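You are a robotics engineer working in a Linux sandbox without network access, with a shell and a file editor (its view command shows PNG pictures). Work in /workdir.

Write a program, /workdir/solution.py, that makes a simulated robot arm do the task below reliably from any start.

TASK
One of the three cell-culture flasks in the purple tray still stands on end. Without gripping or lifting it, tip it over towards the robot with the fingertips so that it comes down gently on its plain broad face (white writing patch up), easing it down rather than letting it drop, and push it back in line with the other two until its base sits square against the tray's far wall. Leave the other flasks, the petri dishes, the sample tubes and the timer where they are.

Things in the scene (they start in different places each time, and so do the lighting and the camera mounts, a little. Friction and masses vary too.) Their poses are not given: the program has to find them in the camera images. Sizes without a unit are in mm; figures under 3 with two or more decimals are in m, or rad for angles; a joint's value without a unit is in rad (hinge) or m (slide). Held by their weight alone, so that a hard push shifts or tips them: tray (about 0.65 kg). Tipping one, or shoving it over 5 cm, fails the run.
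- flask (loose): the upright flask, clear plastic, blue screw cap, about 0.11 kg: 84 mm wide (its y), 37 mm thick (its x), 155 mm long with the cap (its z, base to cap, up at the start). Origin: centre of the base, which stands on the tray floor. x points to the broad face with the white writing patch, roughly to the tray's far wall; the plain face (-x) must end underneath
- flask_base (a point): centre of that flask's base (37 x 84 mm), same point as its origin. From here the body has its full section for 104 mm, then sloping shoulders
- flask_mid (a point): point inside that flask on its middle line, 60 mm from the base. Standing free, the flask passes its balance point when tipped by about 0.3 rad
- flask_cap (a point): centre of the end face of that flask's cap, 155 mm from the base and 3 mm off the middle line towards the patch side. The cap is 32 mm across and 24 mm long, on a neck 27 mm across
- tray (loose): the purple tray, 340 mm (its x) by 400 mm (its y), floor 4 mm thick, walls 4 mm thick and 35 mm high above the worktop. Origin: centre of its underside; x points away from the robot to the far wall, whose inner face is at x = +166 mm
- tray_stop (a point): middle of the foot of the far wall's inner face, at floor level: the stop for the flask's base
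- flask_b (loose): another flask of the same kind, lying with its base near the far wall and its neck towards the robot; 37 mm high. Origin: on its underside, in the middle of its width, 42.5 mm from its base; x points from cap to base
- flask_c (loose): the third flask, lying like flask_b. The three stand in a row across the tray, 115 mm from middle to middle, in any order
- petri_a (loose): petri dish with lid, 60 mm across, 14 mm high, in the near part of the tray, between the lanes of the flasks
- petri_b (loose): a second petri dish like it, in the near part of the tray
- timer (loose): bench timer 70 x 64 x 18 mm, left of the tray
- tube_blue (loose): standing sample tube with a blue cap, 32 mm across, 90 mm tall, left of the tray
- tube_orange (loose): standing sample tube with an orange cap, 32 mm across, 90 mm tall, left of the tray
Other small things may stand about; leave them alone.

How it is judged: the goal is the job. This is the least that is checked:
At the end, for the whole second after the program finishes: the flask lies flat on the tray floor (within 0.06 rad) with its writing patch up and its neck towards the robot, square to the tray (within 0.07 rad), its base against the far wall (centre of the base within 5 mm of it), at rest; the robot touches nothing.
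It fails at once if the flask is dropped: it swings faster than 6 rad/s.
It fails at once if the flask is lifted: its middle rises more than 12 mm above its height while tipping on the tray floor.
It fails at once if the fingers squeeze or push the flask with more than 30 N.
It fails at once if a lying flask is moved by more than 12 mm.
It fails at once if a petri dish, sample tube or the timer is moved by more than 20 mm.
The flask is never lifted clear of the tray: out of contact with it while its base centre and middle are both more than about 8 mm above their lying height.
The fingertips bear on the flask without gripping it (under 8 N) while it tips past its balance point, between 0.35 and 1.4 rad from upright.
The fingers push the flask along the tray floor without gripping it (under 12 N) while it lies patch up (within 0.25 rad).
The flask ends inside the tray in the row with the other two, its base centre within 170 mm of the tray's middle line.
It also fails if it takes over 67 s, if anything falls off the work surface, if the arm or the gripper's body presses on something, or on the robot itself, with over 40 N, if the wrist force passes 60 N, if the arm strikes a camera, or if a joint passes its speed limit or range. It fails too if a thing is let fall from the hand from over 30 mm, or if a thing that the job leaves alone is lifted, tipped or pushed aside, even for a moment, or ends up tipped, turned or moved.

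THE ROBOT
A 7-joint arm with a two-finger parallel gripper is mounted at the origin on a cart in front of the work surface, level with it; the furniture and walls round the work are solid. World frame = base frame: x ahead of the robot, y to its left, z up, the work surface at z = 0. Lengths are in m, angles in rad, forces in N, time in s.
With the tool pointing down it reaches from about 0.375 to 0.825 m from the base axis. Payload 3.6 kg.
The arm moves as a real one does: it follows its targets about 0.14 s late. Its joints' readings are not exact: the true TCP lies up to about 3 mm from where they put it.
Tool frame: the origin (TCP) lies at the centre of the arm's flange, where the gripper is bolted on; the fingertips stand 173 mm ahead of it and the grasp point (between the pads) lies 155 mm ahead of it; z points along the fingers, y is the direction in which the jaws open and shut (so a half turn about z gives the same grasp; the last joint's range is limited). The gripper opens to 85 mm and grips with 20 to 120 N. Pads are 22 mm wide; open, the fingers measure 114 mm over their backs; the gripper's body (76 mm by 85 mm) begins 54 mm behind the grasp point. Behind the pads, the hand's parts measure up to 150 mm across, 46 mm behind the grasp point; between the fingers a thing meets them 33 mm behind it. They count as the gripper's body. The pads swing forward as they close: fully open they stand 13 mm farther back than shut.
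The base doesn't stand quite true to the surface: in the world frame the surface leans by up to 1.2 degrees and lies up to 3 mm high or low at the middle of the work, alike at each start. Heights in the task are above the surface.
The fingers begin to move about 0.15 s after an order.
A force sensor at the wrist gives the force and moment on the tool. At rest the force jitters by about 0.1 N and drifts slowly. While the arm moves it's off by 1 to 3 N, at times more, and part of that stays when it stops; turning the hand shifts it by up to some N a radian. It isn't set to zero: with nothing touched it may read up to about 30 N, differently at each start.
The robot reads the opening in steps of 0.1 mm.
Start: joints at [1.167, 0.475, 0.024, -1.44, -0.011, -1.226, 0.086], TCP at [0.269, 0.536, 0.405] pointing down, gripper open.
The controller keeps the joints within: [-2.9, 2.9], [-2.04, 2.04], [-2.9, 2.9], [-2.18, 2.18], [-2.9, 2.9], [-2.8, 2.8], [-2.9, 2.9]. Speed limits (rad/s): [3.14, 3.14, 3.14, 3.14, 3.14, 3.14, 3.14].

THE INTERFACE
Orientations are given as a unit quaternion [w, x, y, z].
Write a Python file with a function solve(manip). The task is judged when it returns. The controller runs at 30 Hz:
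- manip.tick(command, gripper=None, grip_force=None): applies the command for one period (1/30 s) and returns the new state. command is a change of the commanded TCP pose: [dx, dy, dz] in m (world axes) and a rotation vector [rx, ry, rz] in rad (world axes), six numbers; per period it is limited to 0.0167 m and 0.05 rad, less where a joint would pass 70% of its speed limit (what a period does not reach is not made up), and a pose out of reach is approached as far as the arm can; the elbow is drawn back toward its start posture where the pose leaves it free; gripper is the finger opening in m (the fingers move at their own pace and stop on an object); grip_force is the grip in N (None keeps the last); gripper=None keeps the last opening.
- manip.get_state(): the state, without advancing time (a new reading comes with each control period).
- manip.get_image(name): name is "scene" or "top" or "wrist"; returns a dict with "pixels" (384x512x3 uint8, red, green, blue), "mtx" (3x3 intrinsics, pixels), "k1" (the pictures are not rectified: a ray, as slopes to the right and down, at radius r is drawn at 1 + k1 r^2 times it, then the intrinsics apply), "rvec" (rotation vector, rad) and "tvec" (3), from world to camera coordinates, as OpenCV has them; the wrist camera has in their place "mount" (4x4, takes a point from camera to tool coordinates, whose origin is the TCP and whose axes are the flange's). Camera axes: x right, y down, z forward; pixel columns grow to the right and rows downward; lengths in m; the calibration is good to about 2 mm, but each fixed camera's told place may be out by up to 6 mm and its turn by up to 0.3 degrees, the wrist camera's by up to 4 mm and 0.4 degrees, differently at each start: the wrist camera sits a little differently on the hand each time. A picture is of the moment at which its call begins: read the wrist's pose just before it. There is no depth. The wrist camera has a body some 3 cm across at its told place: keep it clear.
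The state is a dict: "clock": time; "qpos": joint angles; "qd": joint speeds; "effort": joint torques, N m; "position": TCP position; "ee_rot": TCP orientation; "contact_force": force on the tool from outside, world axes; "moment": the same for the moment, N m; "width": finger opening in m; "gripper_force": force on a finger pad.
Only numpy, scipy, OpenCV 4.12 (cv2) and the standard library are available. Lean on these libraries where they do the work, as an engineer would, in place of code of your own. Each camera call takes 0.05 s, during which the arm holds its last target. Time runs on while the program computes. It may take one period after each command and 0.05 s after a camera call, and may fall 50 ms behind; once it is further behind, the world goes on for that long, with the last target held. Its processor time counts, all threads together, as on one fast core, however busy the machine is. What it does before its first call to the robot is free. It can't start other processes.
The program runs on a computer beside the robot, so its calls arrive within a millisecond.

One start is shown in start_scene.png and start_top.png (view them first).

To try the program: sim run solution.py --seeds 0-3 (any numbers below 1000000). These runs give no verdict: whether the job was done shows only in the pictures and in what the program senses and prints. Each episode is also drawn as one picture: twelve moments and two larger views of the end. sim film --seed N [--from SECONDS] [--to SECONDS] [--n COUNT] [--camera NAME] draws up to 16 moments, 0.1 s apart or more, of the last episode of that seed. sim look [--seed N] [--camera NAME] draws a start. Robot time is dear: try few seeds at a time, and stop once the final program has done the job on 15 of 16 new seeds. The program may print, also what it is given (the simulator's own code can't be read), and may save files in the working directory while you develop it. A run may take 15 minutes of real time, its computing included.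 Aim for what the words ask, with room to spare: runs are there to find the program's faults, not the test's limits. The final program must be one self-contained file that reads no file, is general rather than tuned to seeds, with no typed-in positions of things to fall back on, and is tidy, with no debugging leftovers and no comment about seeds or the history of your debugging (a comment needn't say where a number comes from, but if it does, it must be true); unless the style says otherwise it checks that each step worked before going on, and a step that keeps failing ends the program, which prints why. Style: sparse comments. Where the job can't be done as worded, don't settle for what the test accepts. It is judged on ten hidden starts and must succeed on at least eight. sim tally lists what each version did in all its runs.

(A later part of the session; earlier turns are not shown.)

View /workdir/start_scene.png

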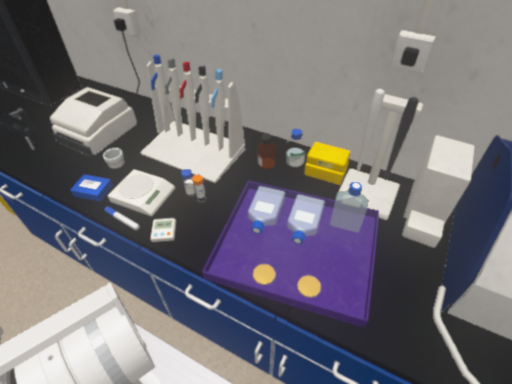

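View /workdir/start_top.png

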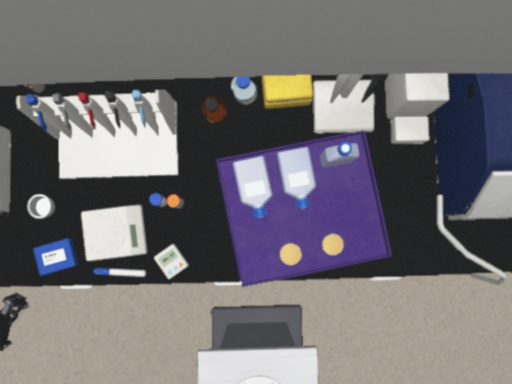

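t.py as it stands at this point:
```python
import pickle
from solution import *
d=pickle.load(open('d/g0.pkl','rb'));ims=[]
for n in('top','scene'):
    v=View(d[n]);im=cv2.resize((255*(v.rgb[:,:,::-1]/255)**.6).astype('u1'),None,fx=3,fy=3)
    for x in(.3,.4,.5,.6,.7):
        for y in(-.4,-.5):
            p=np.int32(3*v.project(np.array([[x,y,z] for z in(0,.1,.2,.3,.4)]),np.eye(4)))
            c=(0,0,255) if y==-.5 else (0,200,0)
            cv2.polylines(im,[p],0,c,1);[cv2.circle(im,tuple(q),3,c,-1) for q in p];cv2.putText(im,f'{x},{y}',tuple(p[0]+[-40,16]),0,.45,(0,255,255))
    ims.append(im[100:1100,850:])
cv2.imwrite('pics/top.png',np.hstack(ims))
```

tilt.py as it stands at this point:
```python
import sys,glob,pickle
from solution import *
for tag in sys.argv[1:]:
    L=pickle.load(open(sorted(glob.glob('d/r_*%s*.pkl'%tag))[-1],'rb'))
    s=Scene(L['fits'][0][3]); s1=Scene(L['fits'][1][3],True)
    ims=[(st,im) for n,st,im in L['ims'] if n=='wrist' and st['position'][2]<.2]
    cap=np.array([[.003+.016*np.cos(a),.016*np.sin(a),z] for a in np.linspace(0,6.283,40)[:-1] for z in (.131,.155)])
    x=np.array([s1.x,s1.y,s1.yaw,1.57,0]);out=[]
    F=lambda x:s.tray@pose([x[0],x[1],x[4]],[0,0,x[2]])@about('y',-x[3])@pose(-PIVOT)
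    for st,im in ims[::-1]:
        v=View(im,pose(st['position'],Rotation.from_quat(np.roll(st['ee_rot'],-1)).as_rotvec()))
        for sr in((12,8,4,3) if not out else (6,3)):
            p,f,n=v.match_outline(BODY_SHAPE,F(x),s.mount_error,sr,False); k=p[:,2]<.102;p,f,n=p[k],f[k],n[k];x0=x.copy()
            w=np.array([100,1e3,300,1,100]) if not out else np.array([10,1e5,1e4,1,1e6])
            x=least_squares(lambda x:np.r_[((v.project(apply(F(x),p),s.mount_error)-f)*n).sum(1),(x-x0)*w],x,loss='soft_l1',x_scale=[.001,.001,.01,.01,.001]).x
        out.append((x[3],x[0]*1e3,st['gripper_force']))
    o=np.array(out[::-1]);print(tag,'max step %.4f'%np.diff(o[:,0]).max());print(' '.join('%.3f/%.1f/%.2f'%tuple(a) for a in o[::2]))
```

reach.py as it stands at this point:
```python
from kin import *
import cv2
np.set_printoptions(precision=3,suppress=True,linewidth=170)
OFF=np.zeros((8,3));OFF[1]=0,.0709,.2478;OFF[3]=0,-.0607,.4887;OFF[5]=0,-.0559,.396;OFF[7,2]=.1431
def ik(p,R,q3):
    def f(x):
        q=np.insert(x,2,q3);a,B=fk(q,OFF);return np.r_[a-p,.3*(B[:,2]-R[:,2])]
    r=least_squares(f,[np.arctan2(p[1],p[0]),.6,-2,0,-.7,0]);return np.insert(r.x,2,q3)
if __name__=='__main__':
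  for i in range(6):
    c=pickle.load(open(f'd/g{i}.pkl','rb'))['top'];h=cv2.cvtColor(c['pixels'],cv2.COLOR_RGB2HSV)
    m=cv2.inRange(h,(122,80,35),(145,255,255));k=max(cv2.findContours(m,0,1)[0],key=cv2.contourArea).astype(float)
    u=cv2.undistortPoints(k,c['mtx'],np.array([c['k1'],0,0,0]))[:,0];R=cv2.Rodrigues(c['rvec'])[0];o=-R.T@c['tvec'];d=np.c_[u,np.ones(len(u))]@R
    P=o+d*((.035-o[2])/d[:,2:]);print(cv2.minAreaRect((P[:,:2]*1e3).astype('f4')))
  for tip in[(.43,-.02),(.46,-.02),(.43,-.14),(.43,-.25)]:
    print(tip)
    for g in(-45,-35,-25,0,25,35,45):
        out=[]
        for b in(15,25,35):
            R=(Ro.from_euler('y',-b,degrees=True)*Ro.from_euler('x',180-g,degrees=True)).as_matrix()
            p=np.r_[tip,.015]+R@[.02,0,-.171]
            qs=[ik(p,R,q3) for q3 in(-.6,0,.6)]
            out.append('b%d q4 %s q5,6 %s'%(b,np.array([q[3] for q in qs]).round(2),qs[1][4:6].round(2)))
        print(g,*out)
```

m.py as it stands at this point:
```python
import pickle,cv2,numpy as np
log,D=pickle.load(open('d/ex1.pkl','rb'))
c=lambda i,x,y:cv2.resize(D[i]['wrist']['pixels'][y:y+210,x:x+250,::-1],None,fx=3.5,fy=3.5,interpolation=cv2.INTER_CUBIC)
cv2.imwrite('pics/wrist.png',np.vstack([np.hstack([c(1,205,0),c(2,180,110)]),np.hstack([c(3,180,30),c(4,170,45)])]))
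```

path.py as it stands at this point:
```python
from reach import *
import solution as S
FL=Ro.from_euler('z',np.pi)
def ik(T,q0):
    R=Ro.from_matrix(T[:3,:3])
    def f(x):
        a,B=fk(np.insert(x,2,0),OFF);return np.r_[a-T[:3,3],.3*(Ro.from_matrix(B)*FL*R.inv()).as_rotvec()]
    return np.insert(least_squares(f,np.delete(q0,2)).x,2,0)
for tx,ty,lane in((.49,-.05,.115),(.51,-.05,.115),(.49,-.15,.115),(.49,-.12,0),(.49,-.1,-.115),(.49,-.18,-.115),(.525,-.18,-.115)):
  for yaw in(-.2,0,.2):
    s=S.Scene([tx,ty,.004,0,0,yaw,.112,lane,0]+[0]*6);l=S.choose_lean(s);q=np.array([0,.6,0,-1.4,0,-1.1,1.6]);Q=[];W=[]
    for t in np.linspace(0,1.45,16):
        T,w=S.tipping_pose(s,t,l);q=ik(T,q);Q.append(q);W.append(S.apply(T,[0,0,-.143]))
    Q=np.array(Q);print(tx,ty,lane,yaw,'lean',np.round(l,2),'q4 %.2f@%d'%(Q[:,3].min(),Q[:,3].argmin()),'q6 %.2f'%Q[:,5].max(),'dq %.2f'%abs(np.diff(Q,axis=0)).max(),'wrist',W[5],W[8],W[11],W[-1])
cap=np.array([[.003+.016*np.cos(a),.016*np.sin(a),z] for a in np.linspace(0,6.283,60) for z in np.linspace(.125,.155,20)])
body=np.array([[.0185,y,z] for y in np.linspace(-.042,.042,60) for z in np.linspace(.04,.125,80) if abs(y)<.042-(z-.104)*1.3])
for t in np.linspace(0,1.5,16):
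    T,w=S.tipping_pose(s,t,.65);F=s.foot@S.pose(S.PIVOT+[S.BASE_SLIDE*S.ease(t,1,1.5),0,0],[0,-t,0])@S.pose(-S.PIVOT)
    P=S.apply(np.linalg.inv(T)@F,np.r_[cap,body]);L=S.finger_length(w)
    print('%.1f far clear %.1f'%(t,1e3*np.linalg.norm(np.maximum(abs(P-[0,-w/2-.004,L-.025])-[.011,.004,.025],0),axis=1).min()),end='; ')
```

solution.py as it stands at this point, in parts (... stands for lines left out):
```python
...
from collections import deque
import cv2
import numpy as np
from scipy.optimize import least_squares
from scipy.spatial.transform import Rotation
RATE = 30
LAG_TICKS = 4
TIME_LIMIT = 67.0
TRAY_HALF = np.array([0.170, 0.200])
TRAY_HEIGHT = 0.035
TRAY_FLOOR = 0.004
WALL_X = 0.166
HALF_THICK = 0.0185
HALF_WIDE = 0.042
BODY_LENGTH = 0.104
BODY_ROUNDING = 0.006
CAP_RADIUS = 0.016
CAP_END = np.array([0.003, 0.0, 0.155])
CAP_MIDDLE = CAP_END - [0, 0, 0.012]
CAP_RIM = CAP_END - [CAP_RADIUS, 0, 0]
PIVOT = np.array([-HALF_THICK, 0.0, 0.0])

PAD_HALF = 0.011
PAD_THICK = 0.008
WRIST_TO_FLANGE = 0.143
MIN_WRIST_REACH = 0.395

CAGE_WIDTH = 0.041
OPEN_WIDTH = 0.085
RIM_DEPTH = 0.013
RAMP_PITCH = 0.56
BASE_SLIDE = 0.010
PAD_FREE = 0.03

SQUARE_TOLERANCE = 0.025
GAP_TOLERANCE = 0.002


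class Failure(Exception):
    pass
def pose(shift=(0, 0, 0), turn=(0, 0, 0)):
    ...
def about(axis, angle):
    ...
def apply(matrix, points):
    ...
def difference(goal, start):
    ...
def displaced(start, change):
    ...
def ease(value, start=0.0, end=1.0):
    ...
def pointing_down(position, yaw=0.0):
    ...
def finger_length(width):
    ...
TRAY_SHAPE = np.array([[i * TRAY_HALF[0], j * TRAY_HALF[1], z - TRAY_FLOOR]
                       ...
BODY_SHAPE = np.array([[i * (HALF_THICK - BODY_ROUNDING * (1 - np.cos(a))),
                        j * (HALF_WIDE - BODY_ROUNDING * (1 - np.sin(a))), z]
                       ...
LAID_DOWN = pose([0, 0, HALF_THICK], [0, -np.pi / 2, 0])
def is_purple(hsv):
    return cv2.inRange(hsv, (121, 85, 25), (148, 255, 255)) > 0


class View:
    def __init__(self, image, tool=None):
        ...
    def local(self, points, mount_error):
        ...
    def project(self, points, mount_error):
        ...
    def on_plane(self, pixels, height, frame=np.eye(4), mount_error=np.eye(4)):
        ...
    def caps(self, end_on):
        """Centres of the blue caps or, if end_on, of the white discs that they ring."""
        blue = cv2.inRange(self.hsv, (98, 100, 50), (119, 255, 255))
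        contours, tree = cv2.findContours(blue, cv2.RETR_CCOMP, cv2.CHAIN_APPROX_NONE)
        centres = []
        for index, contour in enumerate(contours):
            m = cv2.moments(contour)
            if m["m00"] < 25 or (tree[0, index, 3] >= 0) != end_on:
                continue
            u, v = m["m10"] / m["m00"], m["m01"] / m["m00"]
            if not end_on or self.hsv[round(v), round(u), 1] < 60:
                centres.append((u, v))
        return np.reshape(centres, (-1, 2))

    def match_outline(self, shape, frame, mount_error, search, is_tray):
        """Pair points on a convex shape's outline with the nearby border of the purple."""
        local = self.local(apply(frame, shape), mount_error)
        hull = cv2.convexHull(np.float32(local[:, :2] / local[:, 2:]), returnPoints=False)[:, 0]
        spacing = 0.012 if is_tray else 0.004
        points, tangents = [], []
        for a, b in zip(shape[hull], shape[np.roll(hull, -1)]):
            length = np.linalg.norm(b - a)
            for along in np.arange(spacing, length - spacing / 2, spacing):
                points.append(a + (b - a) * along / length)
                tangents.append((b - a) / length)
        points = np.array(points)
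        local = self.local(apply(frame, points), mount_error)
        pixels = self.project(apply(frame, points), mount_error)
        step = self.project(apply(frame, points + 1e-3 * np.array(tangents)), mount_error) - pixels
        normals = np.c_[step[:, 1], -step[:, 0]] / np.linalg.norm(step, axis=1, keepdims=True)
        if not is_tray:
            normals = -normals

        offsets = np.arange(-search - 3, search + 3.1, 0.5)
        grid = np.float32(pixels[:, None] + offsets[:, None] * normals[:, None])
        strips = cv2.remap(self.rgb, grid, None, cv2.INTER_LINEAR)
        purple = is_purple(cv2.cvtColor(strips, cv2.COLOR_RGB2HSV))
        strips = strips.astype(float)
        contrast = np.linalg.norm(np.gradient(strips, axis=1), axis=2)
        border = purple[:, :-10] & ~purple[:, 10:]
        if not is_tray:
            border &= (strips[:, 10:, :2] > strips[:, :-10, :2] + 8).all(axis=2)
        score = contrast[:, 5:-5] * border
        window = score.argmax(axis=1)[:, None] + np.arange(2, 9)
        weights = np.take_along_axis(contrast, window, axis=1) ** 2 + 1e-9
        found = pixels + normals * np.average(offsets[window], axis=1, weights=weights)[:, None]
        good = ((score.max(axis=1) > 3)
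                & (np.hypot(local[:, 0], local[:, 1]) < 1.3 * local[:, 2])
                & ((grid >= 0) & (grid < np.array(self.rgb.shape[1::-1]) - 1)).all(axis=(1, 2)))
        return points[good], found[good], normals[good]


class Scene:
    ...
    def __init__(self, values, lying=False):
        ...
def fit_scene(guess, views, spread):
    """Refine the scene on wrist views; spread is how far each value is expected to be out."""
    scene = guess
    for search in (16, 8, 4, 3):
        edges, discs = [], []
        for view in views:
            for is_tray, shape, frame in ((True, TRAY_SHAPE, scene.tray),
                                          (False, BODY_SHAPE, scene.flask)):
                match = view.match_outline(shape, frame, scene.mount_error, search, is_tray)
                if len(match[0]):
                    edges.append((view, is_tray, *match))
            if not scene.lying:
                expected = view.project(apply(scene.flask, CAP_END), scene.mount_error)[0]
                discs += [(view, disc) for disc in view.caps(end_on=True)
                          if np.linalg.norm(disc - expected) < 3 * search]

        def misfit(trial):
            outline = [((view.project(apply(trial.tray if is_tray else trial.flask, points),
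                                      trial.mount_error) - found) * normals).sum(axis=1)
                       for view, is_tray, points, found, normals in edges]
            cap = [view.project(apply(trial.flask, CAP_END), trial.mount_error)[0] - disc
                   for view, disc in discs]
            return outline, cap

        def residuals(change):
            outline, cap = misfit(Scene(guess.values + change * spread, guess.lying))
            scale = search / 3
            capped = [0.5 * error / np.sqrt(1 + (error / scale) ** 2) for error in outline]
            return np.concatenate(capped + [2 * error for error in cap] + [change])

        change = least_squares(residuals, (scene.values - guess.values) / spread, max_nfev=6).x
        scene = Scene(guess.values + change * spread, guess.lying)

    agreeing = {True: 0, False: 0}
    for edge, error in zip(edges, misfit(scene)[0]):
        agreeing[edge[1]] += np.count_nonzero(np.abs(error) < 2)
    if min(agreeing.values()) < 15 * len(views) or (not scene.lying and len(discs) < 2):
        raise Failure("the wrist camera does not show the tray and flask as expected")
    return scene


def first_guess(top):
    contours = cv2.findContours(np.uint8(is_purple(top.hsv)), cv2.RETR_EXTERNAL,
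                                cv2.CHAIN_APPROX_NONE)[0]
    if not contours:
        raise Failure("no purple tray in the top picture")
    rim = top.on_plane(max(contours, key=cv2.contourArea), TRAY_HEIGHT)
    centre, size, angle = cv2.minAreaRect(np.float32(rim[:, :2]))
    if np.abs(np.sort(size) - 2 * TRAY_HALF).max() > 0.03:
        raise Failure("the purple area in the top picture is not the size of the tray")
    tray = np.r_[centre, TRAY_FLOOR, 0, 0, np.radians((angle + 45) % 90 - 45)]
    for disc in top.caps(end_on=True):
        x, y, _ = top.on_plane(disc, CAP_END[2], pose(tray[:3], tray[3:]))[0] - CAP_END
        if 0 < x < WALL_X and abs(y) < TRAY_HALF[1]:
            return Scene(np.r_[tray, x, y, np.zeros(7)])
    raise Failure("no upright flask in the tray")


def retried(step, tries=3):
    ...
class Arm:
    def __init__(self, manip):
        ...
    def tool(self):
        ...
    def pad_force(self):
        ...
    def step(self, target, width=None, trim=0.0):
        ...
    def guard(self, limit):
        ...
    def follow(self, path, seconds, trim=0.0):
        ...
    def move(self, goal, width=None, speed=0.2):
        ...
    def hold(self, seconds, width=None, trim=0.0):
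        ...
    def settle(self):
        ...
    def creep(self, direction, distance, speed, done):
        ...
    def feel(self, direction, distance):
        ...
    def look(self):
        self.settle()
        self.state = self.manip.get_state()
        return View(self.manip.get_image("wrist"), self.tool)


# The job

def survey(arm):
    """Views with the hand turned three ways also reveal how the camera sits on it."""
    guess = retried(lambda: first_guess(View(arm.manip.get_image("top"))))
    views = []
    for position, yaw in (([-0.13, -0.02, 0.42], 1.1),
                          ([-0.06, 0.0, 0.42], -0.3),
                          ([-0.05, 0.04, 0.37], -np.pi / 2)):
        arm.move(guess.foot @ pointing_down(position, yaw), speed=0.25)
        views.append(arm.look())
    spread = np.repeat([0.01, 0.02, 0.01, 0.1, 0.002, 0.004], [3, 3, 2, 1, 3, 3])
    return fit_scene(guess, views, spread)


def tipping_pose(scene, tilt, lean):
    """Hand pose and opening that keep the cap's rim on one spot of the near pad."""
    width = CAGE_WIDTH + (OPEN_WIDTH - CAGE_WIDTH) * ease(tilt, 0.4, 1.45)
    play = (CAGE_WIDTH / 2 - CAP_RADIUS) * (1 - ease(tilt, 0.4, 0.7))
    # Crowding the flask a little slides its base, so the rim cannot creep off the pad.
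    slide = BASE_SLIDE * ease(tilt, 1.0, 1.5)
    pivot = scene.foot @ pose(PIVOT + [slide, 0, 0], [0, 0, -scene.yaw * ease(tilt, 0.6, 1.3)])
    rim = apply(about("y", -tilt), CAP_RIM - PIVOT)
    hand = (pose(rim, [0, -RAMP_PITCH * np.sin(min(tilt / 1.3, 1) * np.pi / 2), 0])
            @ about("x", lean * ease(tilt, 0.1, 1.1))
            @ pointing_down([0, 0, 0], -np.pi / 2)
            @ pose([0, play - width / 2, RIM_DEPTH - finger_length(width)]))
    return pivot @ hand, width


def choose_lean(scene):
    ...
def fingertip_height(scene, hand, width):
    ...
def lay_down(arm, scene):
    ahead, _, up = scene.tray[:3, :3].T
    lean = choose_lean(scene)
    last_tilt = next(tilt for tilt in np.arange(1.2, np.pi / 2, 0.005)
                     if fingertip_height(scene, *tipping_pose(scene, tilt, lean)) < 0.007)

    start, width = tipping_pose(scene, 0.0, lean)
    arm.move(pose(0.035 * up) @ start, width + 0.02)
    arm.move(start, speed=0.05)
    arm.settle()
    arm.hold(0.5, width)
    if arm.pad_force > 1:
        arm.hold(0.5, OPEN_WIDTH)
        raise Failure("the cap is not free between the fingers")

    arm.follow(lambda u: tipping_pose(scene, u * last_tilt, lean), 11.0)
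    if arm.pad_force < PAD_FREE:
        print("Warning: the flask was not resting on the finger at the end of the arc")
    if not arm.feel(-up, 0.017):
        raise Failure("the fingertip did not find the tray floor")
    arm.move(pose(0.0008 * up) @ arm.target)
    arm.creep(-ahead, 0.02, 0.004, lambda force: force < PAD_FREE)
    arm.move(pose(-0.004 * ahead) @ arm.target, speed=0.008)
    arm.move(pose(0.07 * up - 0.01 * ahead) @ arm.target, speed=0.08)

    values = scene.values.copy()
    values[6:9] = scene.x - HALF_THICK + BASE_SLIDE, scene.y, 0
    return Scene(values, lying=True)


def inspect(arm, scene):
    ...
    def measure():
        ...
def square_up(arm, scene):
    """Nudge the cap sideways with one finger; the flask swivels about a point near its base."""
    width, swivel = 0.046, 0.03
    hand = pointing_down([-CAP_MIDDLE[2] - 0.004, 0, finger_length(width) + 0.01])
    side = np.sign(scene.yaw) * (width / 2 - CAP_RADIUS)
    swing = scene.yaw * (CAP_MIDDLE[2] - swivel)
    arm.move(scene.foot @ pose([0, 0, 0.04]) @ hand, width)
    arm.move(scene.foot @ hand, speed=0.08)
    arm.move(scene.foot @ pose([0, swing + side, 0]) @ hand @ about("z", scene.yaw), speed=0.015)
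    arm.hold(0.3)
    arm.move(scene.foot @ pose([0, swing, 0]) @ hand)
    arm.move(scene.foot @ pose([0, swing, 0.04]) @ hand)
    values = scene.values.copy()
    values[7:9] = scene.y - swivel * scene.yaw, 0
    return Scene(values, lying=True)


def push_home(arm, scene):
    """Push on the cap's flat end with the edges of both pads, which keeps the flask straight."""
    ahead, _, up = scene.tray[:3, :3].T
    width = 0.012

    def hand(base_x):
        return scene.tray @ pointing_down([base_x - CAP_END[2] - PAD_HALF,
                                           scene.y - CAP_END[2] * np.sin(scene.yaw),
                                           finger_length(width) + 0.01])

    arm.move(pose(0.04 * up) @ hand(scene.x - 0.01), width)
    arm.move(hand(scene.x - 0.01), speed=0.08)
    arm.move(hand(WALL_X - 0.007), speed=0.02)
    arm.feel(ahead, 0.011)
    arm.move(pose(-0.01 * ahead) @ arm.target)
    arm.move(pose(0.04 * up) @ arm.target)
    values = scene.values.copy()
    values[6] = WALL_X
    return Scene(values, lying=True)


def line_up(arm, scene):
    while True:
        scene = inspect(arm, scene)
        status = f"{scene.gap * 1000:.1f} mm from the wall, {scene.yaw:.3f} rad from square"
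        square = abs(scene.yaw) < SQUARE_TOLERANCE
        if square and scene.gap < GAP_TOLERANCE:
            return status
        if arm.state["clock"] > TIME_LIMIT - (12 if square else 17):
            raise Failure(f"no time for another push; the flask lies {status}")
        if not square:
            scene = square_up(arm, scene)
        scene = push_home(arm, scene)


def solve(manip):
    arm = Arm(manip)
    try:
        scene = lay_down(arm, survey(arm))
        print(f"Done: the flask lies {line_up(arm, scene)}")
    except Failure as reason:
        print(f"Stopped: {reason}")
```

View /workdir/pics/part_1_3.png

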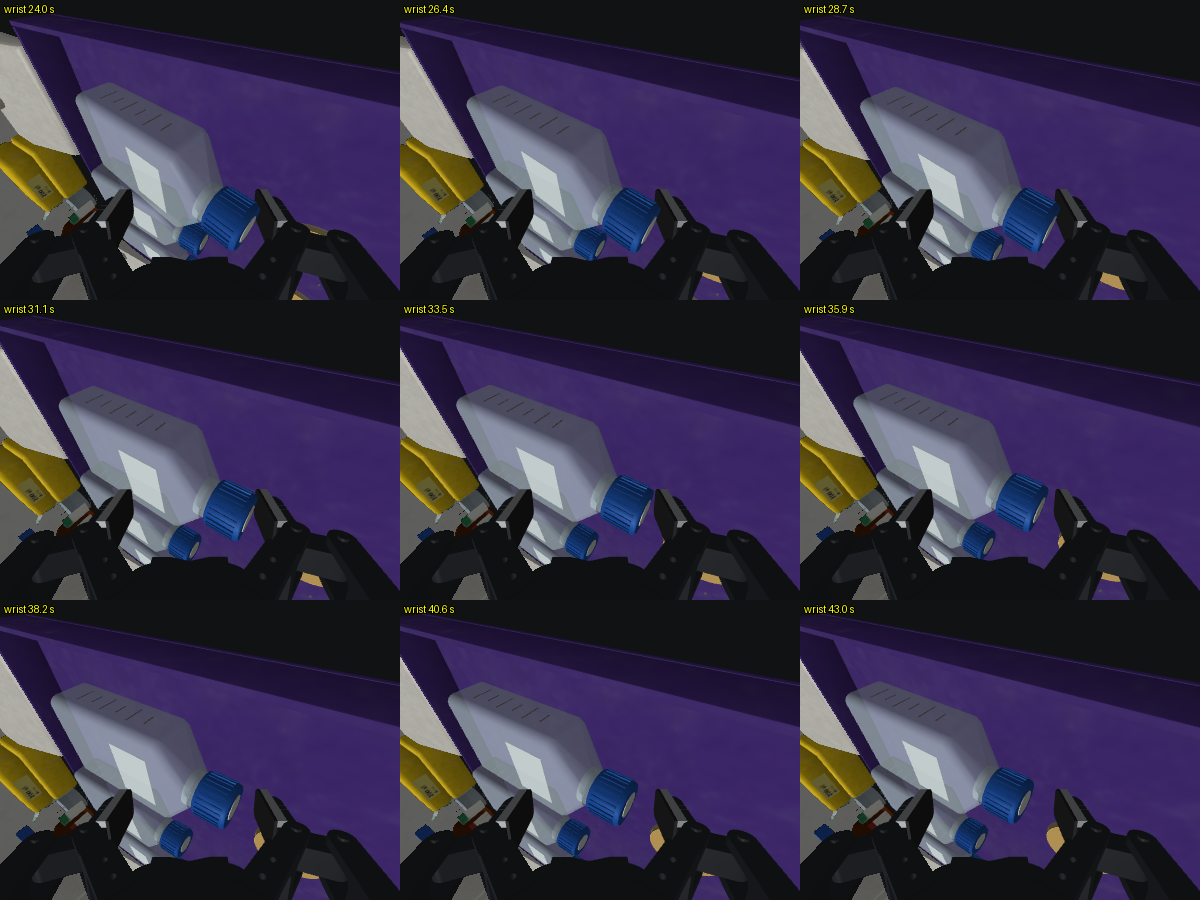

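```bash
cd /workdir; python3 - <<'E'
s=open('solution.py').read()
def r(a,b):
    global s
    assert s.count(a)==1,a
    s=s.replace(a,b)
r("CAGE_WIDTH = 0.041","PAST_BALANCE = 0.35\nCAGE_WIDTH = 0.037")
r("ease(tilt, 0.4, 1.45)","ease(tilt, PAST_BALANCE, 1.4)")
r("ease(tilt, 0.4, 0.7)","ease(tilt, PAST_BALANCE, 0.7)")
r("RIM_DEPTH = 0.013","RIM_DEPTH = 0.014")
r("    arm.follow(lambda u: tipping_pose(scene, u * last_tilt, lean), 11.0)\n","""    arm.follow(lambda u: tipping_pose(scene, u * PAST_BALANCE, lean), 3.5, trim=0.04)
    arm.follow(lambda u: tipping_pose(scene, (1 - u) * PAST_BALANCE + u * last_tilt, lean),
               9.0, trim=0.04)
""")
r("start, width + 0.02)","start, width + 0.025)")
r("    arm.move(pose(0.0008 * up) @ arm.target)\n    arm.creep(-ahead, 0.02,","    arm.move(pose(0.0013 * up) @ arm.target)\n    arm.hold(0.3)\n    arm.creep(-ahead, 0.016,")
r("for disc in top.caps(end_on=True):\n        x, y, _ = top.on_plane(disc,","for cap in top.caps(end_on=False):\n        x, y, _ = top.on_plane(cap,")
r("if 0 < x < WALL_X and","if 0 < WALL_X - x < BODY_LENGTH and")
r("m = cv2.moments(contour)","m = cv2.moments(cv2.convexHull(contour))")
r('''def survey(arm):''','''def survey(arm, guess):''')
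r('''    guess = retried(lambda: first_guess(View(arm.manip.get_image("top"))))\n''','')
r('''        scene = lay_down(arm, survey(arm))
''','''        guess = retried(lambda: first_guess(View(manip.get_image("top"))))
        scene = retried(lambda: survey(arm, guess), tries=2)
        scene = lay_down(arm, scene)
''')
r("(12 if square else 17)","(13 if square else 19)")
open('solution.py','w').write(s)
s=open('wrap.txt').read()
s=s.replace("a[0]==0.02","a[0]==0.016").replace("if _SN[0]: self","if _SN[0] and len(_L['ims'])<100: self")
s+='''
_line=line_up
def line_up(arm,sc):
    g=_L['log'];tip=lambda T:apply(T,[0,0,.16])*1e3
    I=[i for i,l in enumerate(g) if l['w'] is not None and l['clock']>11.9+ (0) and i>next(j for j,k in enumerate(g) if k['w']==CAGE_WIDTH)]
    print('arc: max pad %.2f, max err'%max(g[i]['gripper_force'] for i in I),np.abs([tip(g[i]['tool'])-tip(g[i-4]['target']) for i in I]).max(0).round(1),'min pad last 6s %.2f'%min(g[i]['gripper_force'] for i in I[-180:]))
    return _line(arm,sc)
'''
open('wrap.txt','w').write(s)
E
cat > t.py <<'E'
import pickle,glob
from solution import *
np.set_printoptions(precision=1,suppress=True,linewidth=170)
for i in range(6):
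    v=View(pickle.load(open(f'd/g{i}.pkl','rb'))['top']);print(first_guess(v).values[:9]*1e3,np.percentile(v.hsv[is_purple(v.hsv)],[5,50,95],axis=0).T.ravel())
for f in glob.glob('d/r_*'):
    L=pickle.load(open(f,'rb'));ref=Scene(L['fits'][0][3])
    for gain in([1,1,1],[.6,.6,.6],[1.35,1.35,1.35],[1.12,1,.85],[.87,1,1.12]):
        def V(k):
            n,st,im=L['ims'][k];im=dict(im,pixels=np.uint8(np.clip(im['pixels']*np.array(gain),0,255)))
            return View(im,None if n=='top' else pose(st['position'],Rotation.from_quat(np.roll(st['ee_rot'],-1)).as_rotvec()))
        try:
            s=fit_scene(first_guess(V(0)),[V(k) for k in(1,2,3)],L['fits'][0][2]);g,_,sp,_=L['fits'][-1];e=fit_scene(Scene(g,True),[V(-2)],sp)
            print(gain,1e3*(apply(s.flask,CAP_END)-apply(ref.flask,CAP_END)),'%.3f %.1f'%(s.yaw-ref.yaw,e.gap*1e3),[len(V(k).caps(True)) for k in(1,2,3)])
        except Failure as e: print(gain,e)
E
python3 t.py; python3 path.py | tail -1
(cat solution.py; echo "SNAP=True"; cat wrap.txt) > dev.py; sim run dev.py --seeds 5 | tee out.txt; python3 tilt.py $(grep -oP 'log \K\S+' out.txt)
(sed 's/-scene.yaw \* ease/(0.09-scene.yaw) * ease/' solution.py; echo "SNAP=False"; cat wrap.txt) > dev_skew.py; sim run dev_skew.py --seeds 4
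```

```text
[ 517.5 -161.2    4.     0.     0.  -174.8  118.5  119.     0. ] [129. 130. 130. 113. 128. 136.  95. 129. 133.]
[506.3 -58.9   4.    0.    0.  161.9 115.9  -0.1   0. ] [130. 131. 132. 110. 125. 133.  96. 134. 138.]
[ 508.1 -156.2    4.     0.     0.  -145.6  115.3  116.3    0. ] [129. 130. 131. 114. 130. 138.  94. 131. 137.]
[ 499.9 -172.4    4.     0.     0.    32.8  115.5 -111.9    0. ] [129. 130. 130. 113. 130. 139. 100. 137. 140.]
[ 518.6 -122.8    4.     0.     0.  -153.3  118.9    0.4    0. ] [128. 129. 130. 115. 132. 141.  91. 134. 137.]
[519.2 -85.6   4.    0.    0.  -79.9 112.4 117.9   0. ] [128. 129. 129. 116. 134. 143.  89. 136. 139.]
[1, 1, 1] [-0.  0.  0.] -0.000 0.6 [1, 1, 1]
[0.6, 0.6, 0.6] [-0.  0.  0.] -0.001 0.6 [1, 1, 1]
[1.35, 1.35, 1.35] [ 0.1 -0.  -0.1] 0.000 0.5 [1, 1, 1]
[1.12, 1, 0.85] [ 0.1  0.  -0.1] 0.001 0.5 [1, 1, 1]
[0.87, 1, 1.12] [ 0. -0.  0.] -0.001 0.6 [1, 1, 1]
[1, 1, 1] [-0. -0. -0.] 0.000 0.3 [1, 1, 1]
[0.6, 0.6, 0.6] [ 0. -0. -0.] -0.005 0.3 [1, 1, 1]
[1.35, 1.35, 1.35] [ 0.   0.1 -0. ] 0.006 0.3 [1, 1, 1]
[1.12, 1, 0.85] the wrist camera does not show the tray and flask as expected
[0.87, 1, 1.12] [ 0.  -0.   0.1] -0.001 0.3 [1, 1, 1]
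[1, 1, 1] [-0.  0. -0.] 0.000 0.5 [1, 1, 1]
[0.6, 0.6, 0.6] [-0.  0. -0.] 0.008 0.5 [1, 1, 1]
[1.35, 1.35, 1.35] [ 0.1 -0.1 -0.1] -0.006 0.5 [1, 1, 1]
[1.12, 1, 0.85] [ 0.  -0.1 -0. ] -0.007 0.5 [1, 1, 1]
[0.87, 1, 1.12] the wrist camera does not show the tray and flask as expected
0.0 far clear 2.5; 0.1 far clear 2.1; 0.2 far clear 1.5; 0.3 far clear 0.9; 0.4 far clear 0.6; 0.5 far clear 3.0; 0.6 far clear 6.8; 0.7 far clear 11.1; 0.8 far clear 15.4; 0.9 far clear 19.2; 1.0 far clear 22.0; 1.1 far clear 23.2; 1.2 far clear 22.1; 1.3 far clear 18.4; 1.4 far clear 12.0; 1.5 far clear 4.3; seed 5: ran (51.98 s, 0.12 s of it while the program computed)
  peaks (forces smoothed over 0.04 s; joint_speed as a share of its limit): {'wrist_N': 3.73, 'joint_speed': 0.34}
  printed:
    t9.5 fit(0.86s) tray [519.6, -88.1, -0.2, -7.2, 12.0, -75.4] gap 54.5 y 117.7 yaw -0.046 mount [-0.6, 3.4, 0.9, -1.9, -0.7, 0.9] lean 0.60
    t25.1-27.2 creep True pad0 0.25 travel 7.4 q4 -2.10
    t27.9-33.7 creep True pad0 0.39 travel 8.9 q4 -2.12
    arc: max pad 0.31, max err [1.5 2.8 2.4] min pad last 6s 0.09
    t39.7 fit(0.38s) tray [519.2, -88.4, -0.4, -7.4, 12.3, -76.7] gap 66.1 y 118.3 yaw -0.009
    t46.1-48.1 creep True pad0 0.30 travel 7.1 q4 -1.83
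    t50.6 fit(0.20s) tray [519.3, -88.2, -0.7, -7.7, 12.6, -76.6] gap 0.5 y 118.4 yaw -0.004
    Done: the flask lies 0.5 mm from the wall, -0.004 rad from square
    log 219233332_9322 q4min -2.13 max pad force 1.77
seed 5 drawn, picture: /workdir/pics/film_12_5.png
1 run
219233332_9322 max step 0.0047
1.497/104.3/0.36 1.497/104.3/0.23 1.494/104.4/0.21 1.493/104.4/0.19 1.493/104.5/0.22 1.493/104.7/0.24 1.498/104.7/0.18 1.504/104.7/0.18 1.508/104.7/0.18 1.511/104.7/0.18 1.514/104.7/0.18 1.517/104.7/0.18 1.519/104.7/0.18 1.522/104.7/0.18 1.523/104.7/0.18 1.527/104.7/0.18 1.529/104.7/0.18 1.532/104.7/0.18 1.535/104.8/0.18 1.537/104.7/0.18 1.539/104.7/0.18 1.542/104.7/0.18 1.544/104.7/0.18 1.546/104.7/0.18 1.549/104.7/0.18 1.551/104.7/0.18 1.554/104.6/0.18 1.556/104.8/0.18 1.559/104.7/0.18 1.561/104.7/0.18 1.564/104.7/0.18 1.566/104.7/0.18 1.569/104.7/0.18 1.569/104.7/0.05 1.569/104.7/0.00 1.569/104.7/0.00 1.569/104.7/0.00 1.569/104.7/0.00 1.569/104.7/0.00 1.569/104.7/0.00 1.569/104.7/0.00 1.569/104.7/0.00 1.569/104.7/0.00 1.569/104.7/0.00 1.569/104.7/0.00 1.569/104.7/0.00 1.569/104.7/0.00 1.569/104.7/0.00
seed 4: ran (51.25 s, 0.1 s of it while the program computed)
  peaks (forces smoothed over 0.04 s; joint_speed as a share of its limit): {'wrist_N': 3.38, 'joint_speed': 0.34}
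  printed:
    t9.7 fit(0.65s) tray [523.2, -130.3, -1.4, -6.0, 13.2, -145.1] gap 48.2 y -0.5 yaw -0.028 mount [0.3, 1.9, 0.4, 1.0, 0.7, 4.0] lean 0.42
    t25.3-27.0 creep True pad0 0.19 travel 5.9 q4 -2.02
    t27.7-30.4 creep True pad0 0.50 travel 10.0 q4 -2.03
    arc: max pad 0.33, max err [1.1 3.1 2.6] min pad last 6s 0.10
    t35.1 fit(0.21s) tray [522.7, -130.5, -1.8, -6.1, 13.6, -145.8] gap 59.9 y -0.3 yaw 0.079
    t45.4-47.4 creep True pad0 0.33 travel 7.2 q4 -1.81
    t49.9 fit(0.25s) tray [522.7, -130.6, -1.8, -6.1, 14.1, -145.7] gap 0.3 y -4.3 yaw -0.000
    Done: the flask lies 0.3 mm from the wall, -0.000 rad from square
    log 219419848_3699 q4min -2.04 max pad force 1.64
seed 4 drawn, picture: /workdir/pics/film_13_4.png
1 run
```

```bash
cd /workdir; sed 's/^    if min(agreeing/    print("   ",scene.lying,agreeing,len(discs),end="")\n&/' solution.py > sdbg.py; sed 's/from solution/from sdbg/' t.py > t2.py; python3 t2.py | tail -n +7
cat > m.py <<'E'
import pickle,cv2,numpy as np,glob
R=[]
for f in sorted(glob.glob('d/r_*'))[1:]:
    L=pickle.load(open(f,'rb'));R.append(np.hstack([L['ims'][k][2]['pixels'] for k in(1,2,3,-3)]))
cv2.imwrite('pics/wrist.png',np.vstack([R[0],R[1],R[3]])[:,:,::-1])
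E
python3 m.py
```

View /workdir/pics/wrist.png

```text
    False {True: np.int64(232), False: np.int64(188)} 3    True {True: np.int64(52), False: np.int64(67)} 0[1, 1, 1] [-0.  0.  0.] -0.000 0.6 [1, 1, 1]
    False {True: np.int64(232), False: np.int64(186)} 3    True {True: np.int64(52), False: np.int64(67)} 0[0.6, 0.6, 0.6] [-0.  0.  0.] -0.001 0.6 [1, 1, 1]
    False {True: np.int64(232), False: np.int64(189)} 3    True {True: np.int64(52), False: np.int64(67)} 0[1.35, 1.35, 1.35] [ 0.1 -0.  -0.1] 0.000 0.5 [1, 1, 1]
    False {True: np.int64(232), False: np.int64(189)} 3    True {True: np.int64(51), False: np.int64(67)} 0[1.12, 1, 0.85] [ 0.1  0.  -0.1] 0.001 0.5 [1, 1, 1]
    False {True: np.int64(232), False: np.int64(189)} 3    True {True: np.int64(51), False: np.int64(67)} 0[0.87, 1, 1.12] [ 0. -0.  0.] -0.001 0.6 [1, 1, 1]
    False {True: np.int64(218), False: np.int64(105)} 3    True {True: np.int64(52), False: np.int64(67)} 0[1, 1, 1] [0. 0. 0.] 0.000 0.5 [1, 1, 1]
    False {True: np.int64(218), False: np.int64(92)} 3    True {True: np.int64(52), False: np.int64(67)} 0[0.6, 0.6, 0.6] [-0.  0.  0.] 0.013 0.5 [1, 1, 1]
    False {True: np.int64(218), False: np.int64(142)} 3    True {True: np.int64(52), False: np.int64(67)} 0[1.35, 1.35, 1.35] [-0.1  0.   0.1] -0.003 0.5 [1, 1, 1]
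    False {True: np.int64(218), False: np.int64(121)} 3    True {True: np.int64(51), False: np.int64(67)} 0[1.12, 1, 0.85] [-0.  0. -0.] -0.002 0.5 [1, 1, 1]
    False {True: np.int64(219), False: np.int64(5)} 0[0.87, 1, 1.12] the wrist camera does not show the tray and flask as expected
    False {True: np.int64(242), False: np.int64(101)} 3    True {True: np.int64(74), False: np.int64(67)} 0[1, 1, 1] [-0. -0. -0.] 0.000 0.3 [1, 1, 1]
    False {True: np.int64(244), False: np.int64(70)} 3    True {True: np.int64(74), False: np.int64(67)} 0[0.6, 0.6, 0.6] [ 0. -0. -0.] -0.005 0.3 [1, 1, 1]
    False {True: np.int64(242), False: np.int64(119)} 3    True {True: np.int64(74), False: np.int64(67)} 0[1.35, 1.35, 1.35] [ 0.   0.1 -0. ] 0.006 0.3 [1, 1, 1]
    False {True: np.int64(220), False: np.int64(88)} 0[1.12, 1, 0.85] the wrist camera does not show the tray and flask as expected
    False {True: np.int64(244), False: np.int64(97)} 3    True {True: np.int64(74), False: np.int64(65)} 0[0.87, 1, 1.12] [ 0.  -0.   0.1] -0.001 0.3 [1, 1, 1]
    False {True: np.int64(251), False: np.int64(93)} 3    True {True: np.int64(77), False: np.int64(67)} 0[1, 1, 1] [0. 0. 0.] 0.000 0.3 [1, 1, 1]
    False {True: np.int64(254), False: np.int64(67)} 3    True {True: np.int64(76), False: np.int64(67)} 0[0.6, 0.6, 0.6] [ 0.   0.  -0.1] 0.003 0.3 [1, 1, 1]
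    False {True: np.int64(251), False: np.int64(128)} 3    True {True: np.int64(77), False: np.int64(67)} 0[1.35, 1.35, 1.35] [ 0.  0. -0.] -0.011 0.2 [1, 1, 1]
    False {True: np.int64(250), False: np.int64(112)} 3    True {True: np.int64(76), False: np.int64(63)} 0[1.12, 1, 0.85] [-0.1  0.1  0.1] -0.005 0.3 [1, 1, 1]
    False {True: np.int64(250), False: np.int64(27)} 0[0.87, 1, 1.12] the wrist camera does not show the tray and flask as expected
    False {True: np.int64(217), False: np.int64(104)} 3    True {True: np.int64(51), False: np.int64(67)} 0[1, 1, 1] [-0.  0. -0.] 0.000 0.5 [1, 1, 1]
    False {True: np.int64(217), False: np.int64(88)} 3    True {True: np.int64(52), False: np.int64(67)} 0[0.6, 0.6, 0.6] [-0.  0. -0.] 0.008 0.5 [1, 1, 1]
    False {True: np.int64(217), False: np.int64(140)} 3    True {True: np.int64(51), False: np.int64(67)} 0[1.35, 1.35, 1.35] [ 0.1 -0.1 -0.1] -0.006 0.5 [1, 1, 1]
    False {True: np.int64(218), False: np.int64(120)} 3    True {True: np.int64(51), False: np.int64(67)} 0[1.12, 1, 0.85] [ 0.  -0.1 -0. ] -0.007 0.5 [1, 1, 1]
    False {True: np.int64(219), False: np.int64(6)} 0[0.87, 1, 1.12] the wrist camera does not show the tray and flask as expected
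```

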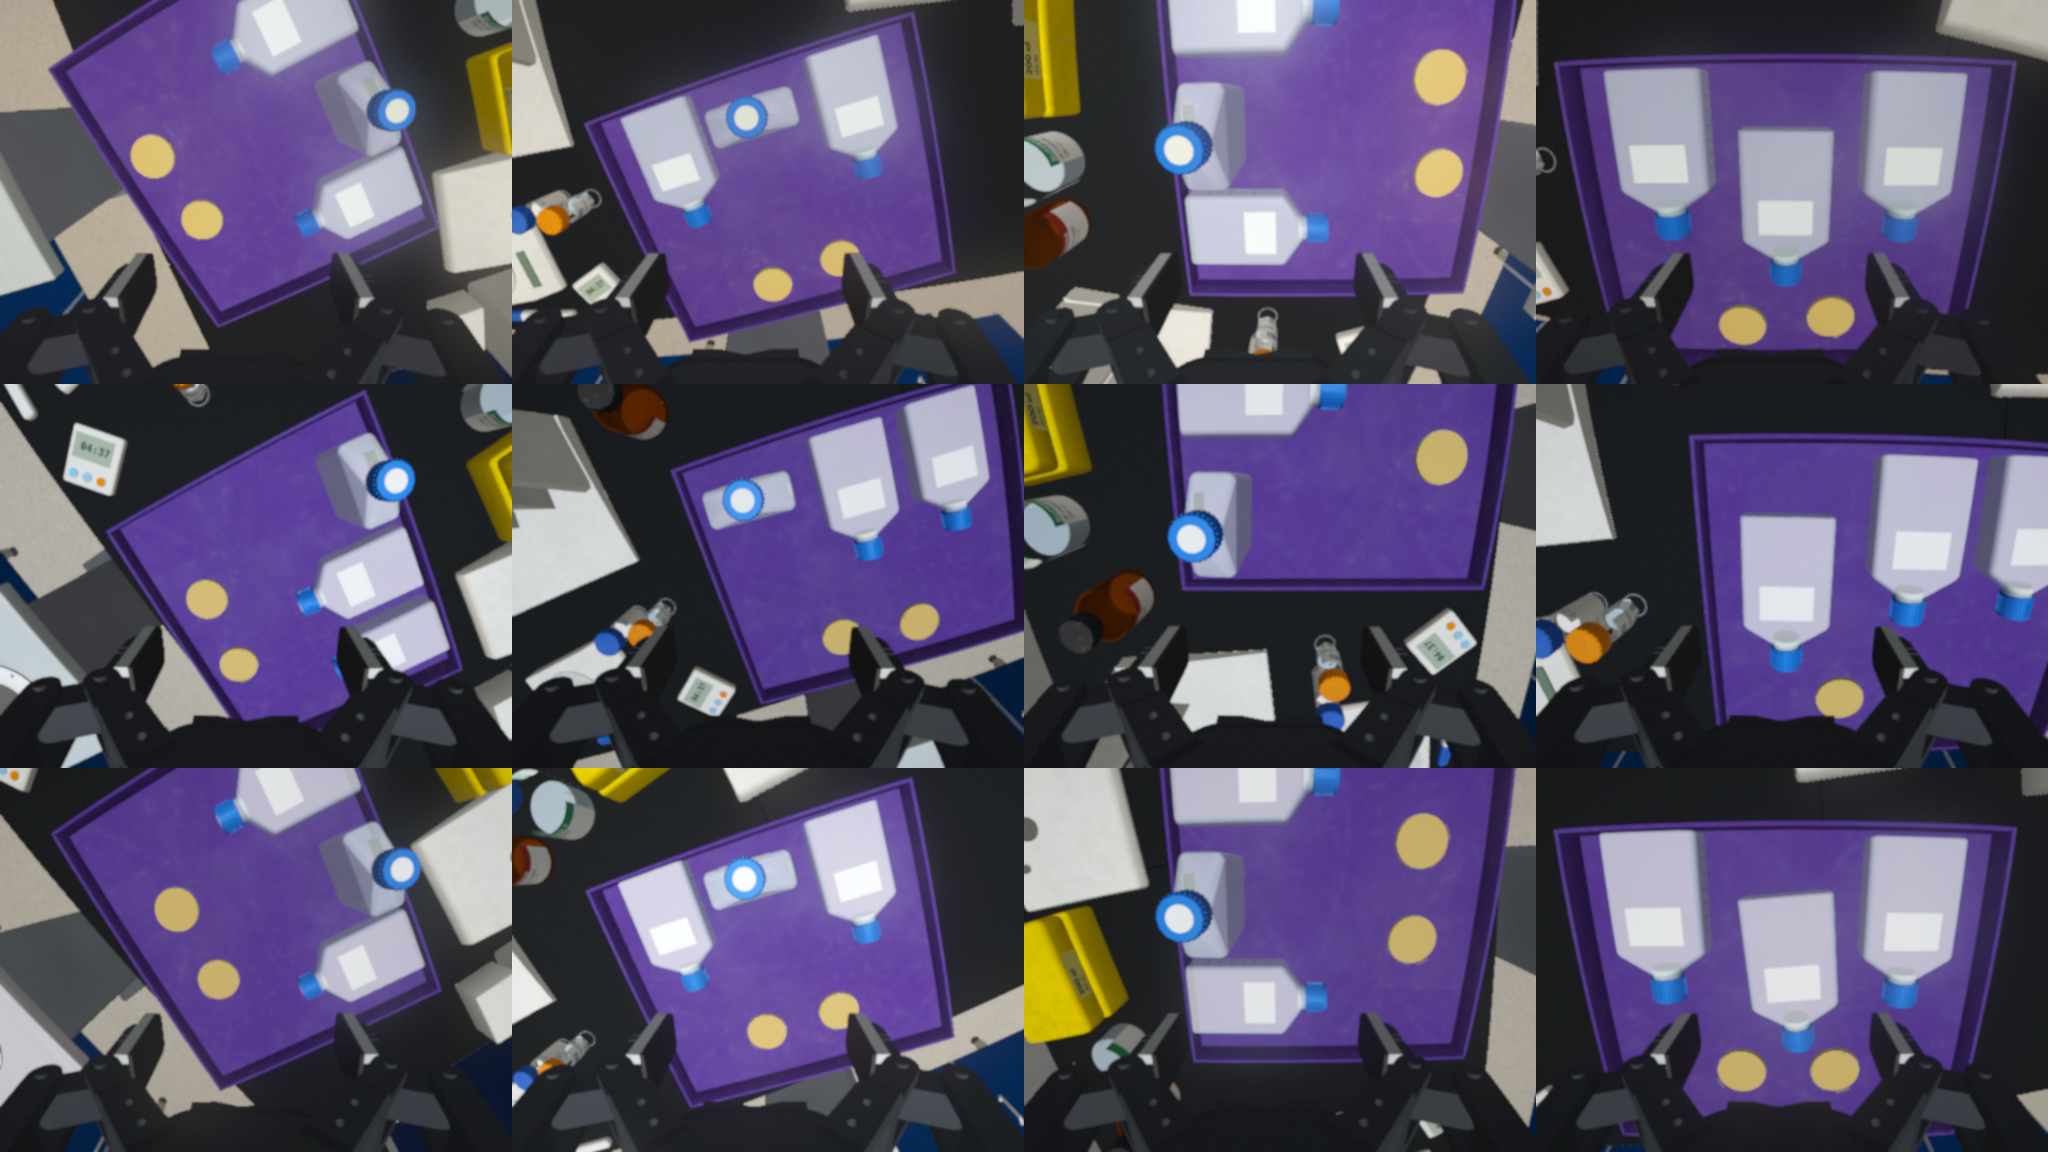

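```bash
cd /workdir; python3 - <<'E'
s=open('solution.py').read()
def r(a,b,n=1):
    global s
    assert s.count(a)==n,a
    s=s.replace(a,b)
r("(121, 85, 25), (148,","(119, 65, 30), (150,")
r("round(u), 1] < 60","round(u), 1] < 110")
r("        purple = is_purple(cv2.cvtColor(strips, cv2.COLOR_RGB2HSV))\n","        hsv = cv2.cvtColor(strips, cv2.COLOR_RGB2HSV)\n        purpleness = is_purple(hsv) * hsv[..., 1]\n")
r("purple[:, :-10] & ~purple[:, 10:]","purpleness[:, 10:] < 0.8 * purpleness[:, :-10]")
r("(strips[:, 10:, :2] > strips[:, :-10, :2] + 8).all(axis=2)","strips[:, 10:, 1] > 1.15 * strips[:, :-10, 1]")
r("finger_length(width) + 0.01]","finger_length(width) + PUSH_HEIGHT]",2)
r("PAD_FREE = 0.03\n","PUSH_HEIGHT = 0.016\nPAD_FREE = 0.03\n")
r("scene.x - 0.01)","scene.x - 0.008)",2)
open('solution.py','w').write(s)
E
sed 's/^    if min(agreeing/    print("   ",*map(int,agreeing.values()),len(discs),end=" ")\n&/' solution.py > sdbg.py; sed -i 's/\[.87,1,1.12\])/[.87,1,1.12],[.9,.9,.9])/; s/np.array(gain),0/np.array(gain)+(45 if gain[0]==.9 else 0),0/' t2.py; python3 t2.py
cat > clr.py <<'E'
import pickle,glob,sys
from solution import *
for f in sorted(glob.glob('d/r_*'))[int(sys.argv[1]):]:
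    L=pickle.load(open(f,'rb'));s=Scene(L['fits'][0][3]);D=[]
    def things(im):
        v=View(im);g=first_guess(View(L['ims'][0][2]));o=[]
        n,_,st,c=cv2.connectedComponentsWithStats(cv2.inRange(v.hsv,(12,70,120),(32,190,255)))
        for a,p in zip(st[1:],c[1:]):
            q=v.on_plane(p,.005,g.tray)[0]
            if 280<a[4]<520 and -.17<q[0]<0 and abs(q[1])<.2:o.append(q[:2])
        return np.array(o).reshape(-1,2)
    D=things(L['ims'][0][2]);E=things(L['ims'][-1][2]);best=1
    for l in L['log']:
        if l['position'][2]>.22: continue
        w=l['width'];T=np.linalg.inv(s.tray)@l['tool'];fl=finger_length(w)
        prof=np.array([[.011,.008,0],[.011,.0145,.018],[.0135,.03,.046],[.0135,.033,.052]])
        pr=np.vstack([np.linspace(a,b,8) for a,b in zip(prof,prof[1:])]+[[.0195,.012,.04]])
        P=apply(T,[[i*x,j*(w/2+y),fl-z] for x,y,z in pr for i in(-1,0,1) for j in(-1,1)])
        for d in D: best=min(best,np.hypot(np.maximum(np.linalg.norm(P[:,:2]-d,axis=1)-.03,0),np.maximum(P[:,2]-.014,0)).min())
    print(f[-8:-4],(D*1e3).round().tolist(),'clear %.1f'%(best*1e3),'moved',[round(float(np.linalg.norm(D-e,axis=1).min()*1e3),1) for e in E])
E
python3 clr.py 0
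```

```text
[ 517.1 -161.5    4.     0.     0.  -175.8  118.7  119.4    0. ] [129. 130. 130. 102. 128. 136.  91. 129. 133.]
[506.5 -58.8   4.    0.    0.  162.  115.8  -0.1   0. ] [130. 131. 132. 101. 124. 133.  93. 133. 138.]
[ 507.9 -156.4    4.     0.     0.  -145.5  115.4  116.4    0. ] [129. 130. 131. 102. 130. 138.  93. 131. 137.]
[ 499.8 -172.4    4.     0.     0.    33.1  115.6 -111.9    0. ] [129. 130. 130. 102. 130. 139.  98. 137. 140.]
[ 518.5 -122.8    4.     0.     0.  -153.5  119.     0.5    0. ] [128. 129. 130. 105. 132. 141.  89. 134. 137.]
[519.  -85.3   4.    0.    0.  -79.6 112.7 117.6   0. ] [128. 129. 129. 108. 134. 143.  86. 136. 139.]
    229 195 3     52 67 0 [1, 1, 1] [-0.  0.  0.] -0.000 0.6 [1, 1, 1]
    229 194 3     52 67 0 [0.6, 0.6, 0.6] [-0.  0.  0.] -0.000 0.6 [1, 1, 1]
    229 195 3     52 67 0 [1.35, 1.35, 1.35] [ 0. -0. -0.] -0.000 0.5 [1, 1, 1]
    228 199 3     52 67 0 [1.12, 1, 0.85] [ 0.1  0.  -0. ] 0.001 0.5 [1, 1, 1]
    229 198 3     51 67 0 [0.87, 1, 1.12] [ 0. -0.  0.] -0.000 0.6 [3, 4, 1]
    231 198 3     51 67 0 [0.9, 0.9, 0.9] [ 0.1 -0.  -0.1] 0.001 0.5 [1, 1, 1]
    218 191 3     51 67 0 [1, 1, 1] [ 0.1  0.  -0.3] 0.000 0.5 [1, 1, 1]
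    218 192 3     51 67 0 [0.6, 0.6, 0.6] [ 0.1  0.  -0.3] -0.000 0.5 [1, 1, 1]
    216 192 3     51 67 0 [1.35, 1.35, 1.35] [ 0.   0.  -0.2] 0.000 0.5 [1, 1, 1]
    211 195 3     51 67 0 [1.12, 1, 0.85] [ 0.   0.  -0.3] -0.001 0.5 [1, 1, 1]
    219 1 2 [0.87, 1, 1.12] the wrist camera does not show the tray and flask as expected
    219 196 3     51 67 0 [0.9, 0.9, 0.9] [-0.   0.  -0.1] -0.000 0.5 [1, 1, 1]
    235 171 3     74 67 0 [1, 1, 1] [ 0.   0.  -0.1] 0.013 0.3 [1, 1, 1]
    233 168 3     74 67 0 [0.6, 0.6, 0.6] [ 0.   0.  -0.1] 0.013 0.3 [1, 1, 1]
    232 172 3     74 67 0 [1.35, 1.35, 1.35] [ 0.1  0.1 -0.1] 0.013 0.3 [1, 1, 1]
    227 185 3     74 67 0 [1.12, 1, 0.85] [ 0.1  0.1 -0.2] 0.013 0.3 [1, 1, 1]
    239 179 3     74 67 0 [0.87, 1, 1.12] [ 0.1  0.  -0. ] 0.013 0.3 [1, 3, 1]
    242 176 3     74 67 0 [0.9, 0.9, 0.9] [ 0.1  0.1 -0.1] 0.011 0.3 [1, 1, 1]
    250 175 3     77 67 0 [1, 1, 1] [-0.  -0.   0.1] -0.006 0.3 [1, 1, 1]
    250 173 3     77 67 0 [0.6, 0.6, 0.6] [-0.   0.   0.1] -0.006 0.3 [1, 1, 1]
    250 178 3     77 67 0 [1.35, 1.35, 1.35] [0. 0. 0.] -0.006 0.2 [1, 1, 1]
    248 177 3     76 67 0 [1.12, 1, 0.85] [-0.1  0.1  0.2] -0.007 0.2 [1, 1, 1]
    251 0 2 [0.87, 1, 1.12] the wrist camera does not show the tray and flask as expected
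    251 175 3     76 67 0 [0.9, 0.9, 0.9] [-0.   0.1  0.1] -0.007 0.3 [1, 1, 1]
    216 189 3     51 67 0 [1, 1, 1] [ 0.1  0.  -0.3] -0.005 0.5 [1, 1, 1]
    216 187 3     51 67 0 [0.6, 0.6, 0.6] [ 0.1  0.  -0.2] -0.006 0.5 [1, 1, 1]
    217 189 3     51 67 0 [1.35, 1.35, 1.35] [ 0.1 -0.1 -0.2] -0.005 0.5 [1, 1, 1]
    211 193 3     51 67 0 [1.12, 1, 0.85] [ 0.1 -0.1 -0.2] -0.006 0.5 [1, 1, 1]
    219 0 2 [0.87, 1, 1.12] the wrist camera does not show the tray and flask as expected
    219 193 3     51 67 0 [0.9, 0.9, 0.9] [ 0.1 -0.  -0.2] -0.005 0.5 [1, 1, 1]
7678 [[-111.0, 55.0], [-130.0, -55.0]] clear 10.7 moved [0.1, 0.1]
4555 [[-113.0, -51.0], [-125.0, 54.0]] clear 6.8 moved [0.0]
9322 [[-112.0, 59.0], [-123.0, -52.0]] clear 5.5 moved [0.1, 0.1]
9322 [[-112.0, 59.0], [-123.0, -52.0]] clear 6.2 moved [0.1, 0.1]
3699 [[-93.0, 53.0], [-92.0, -55.0]] clear 2.3 moved []
```

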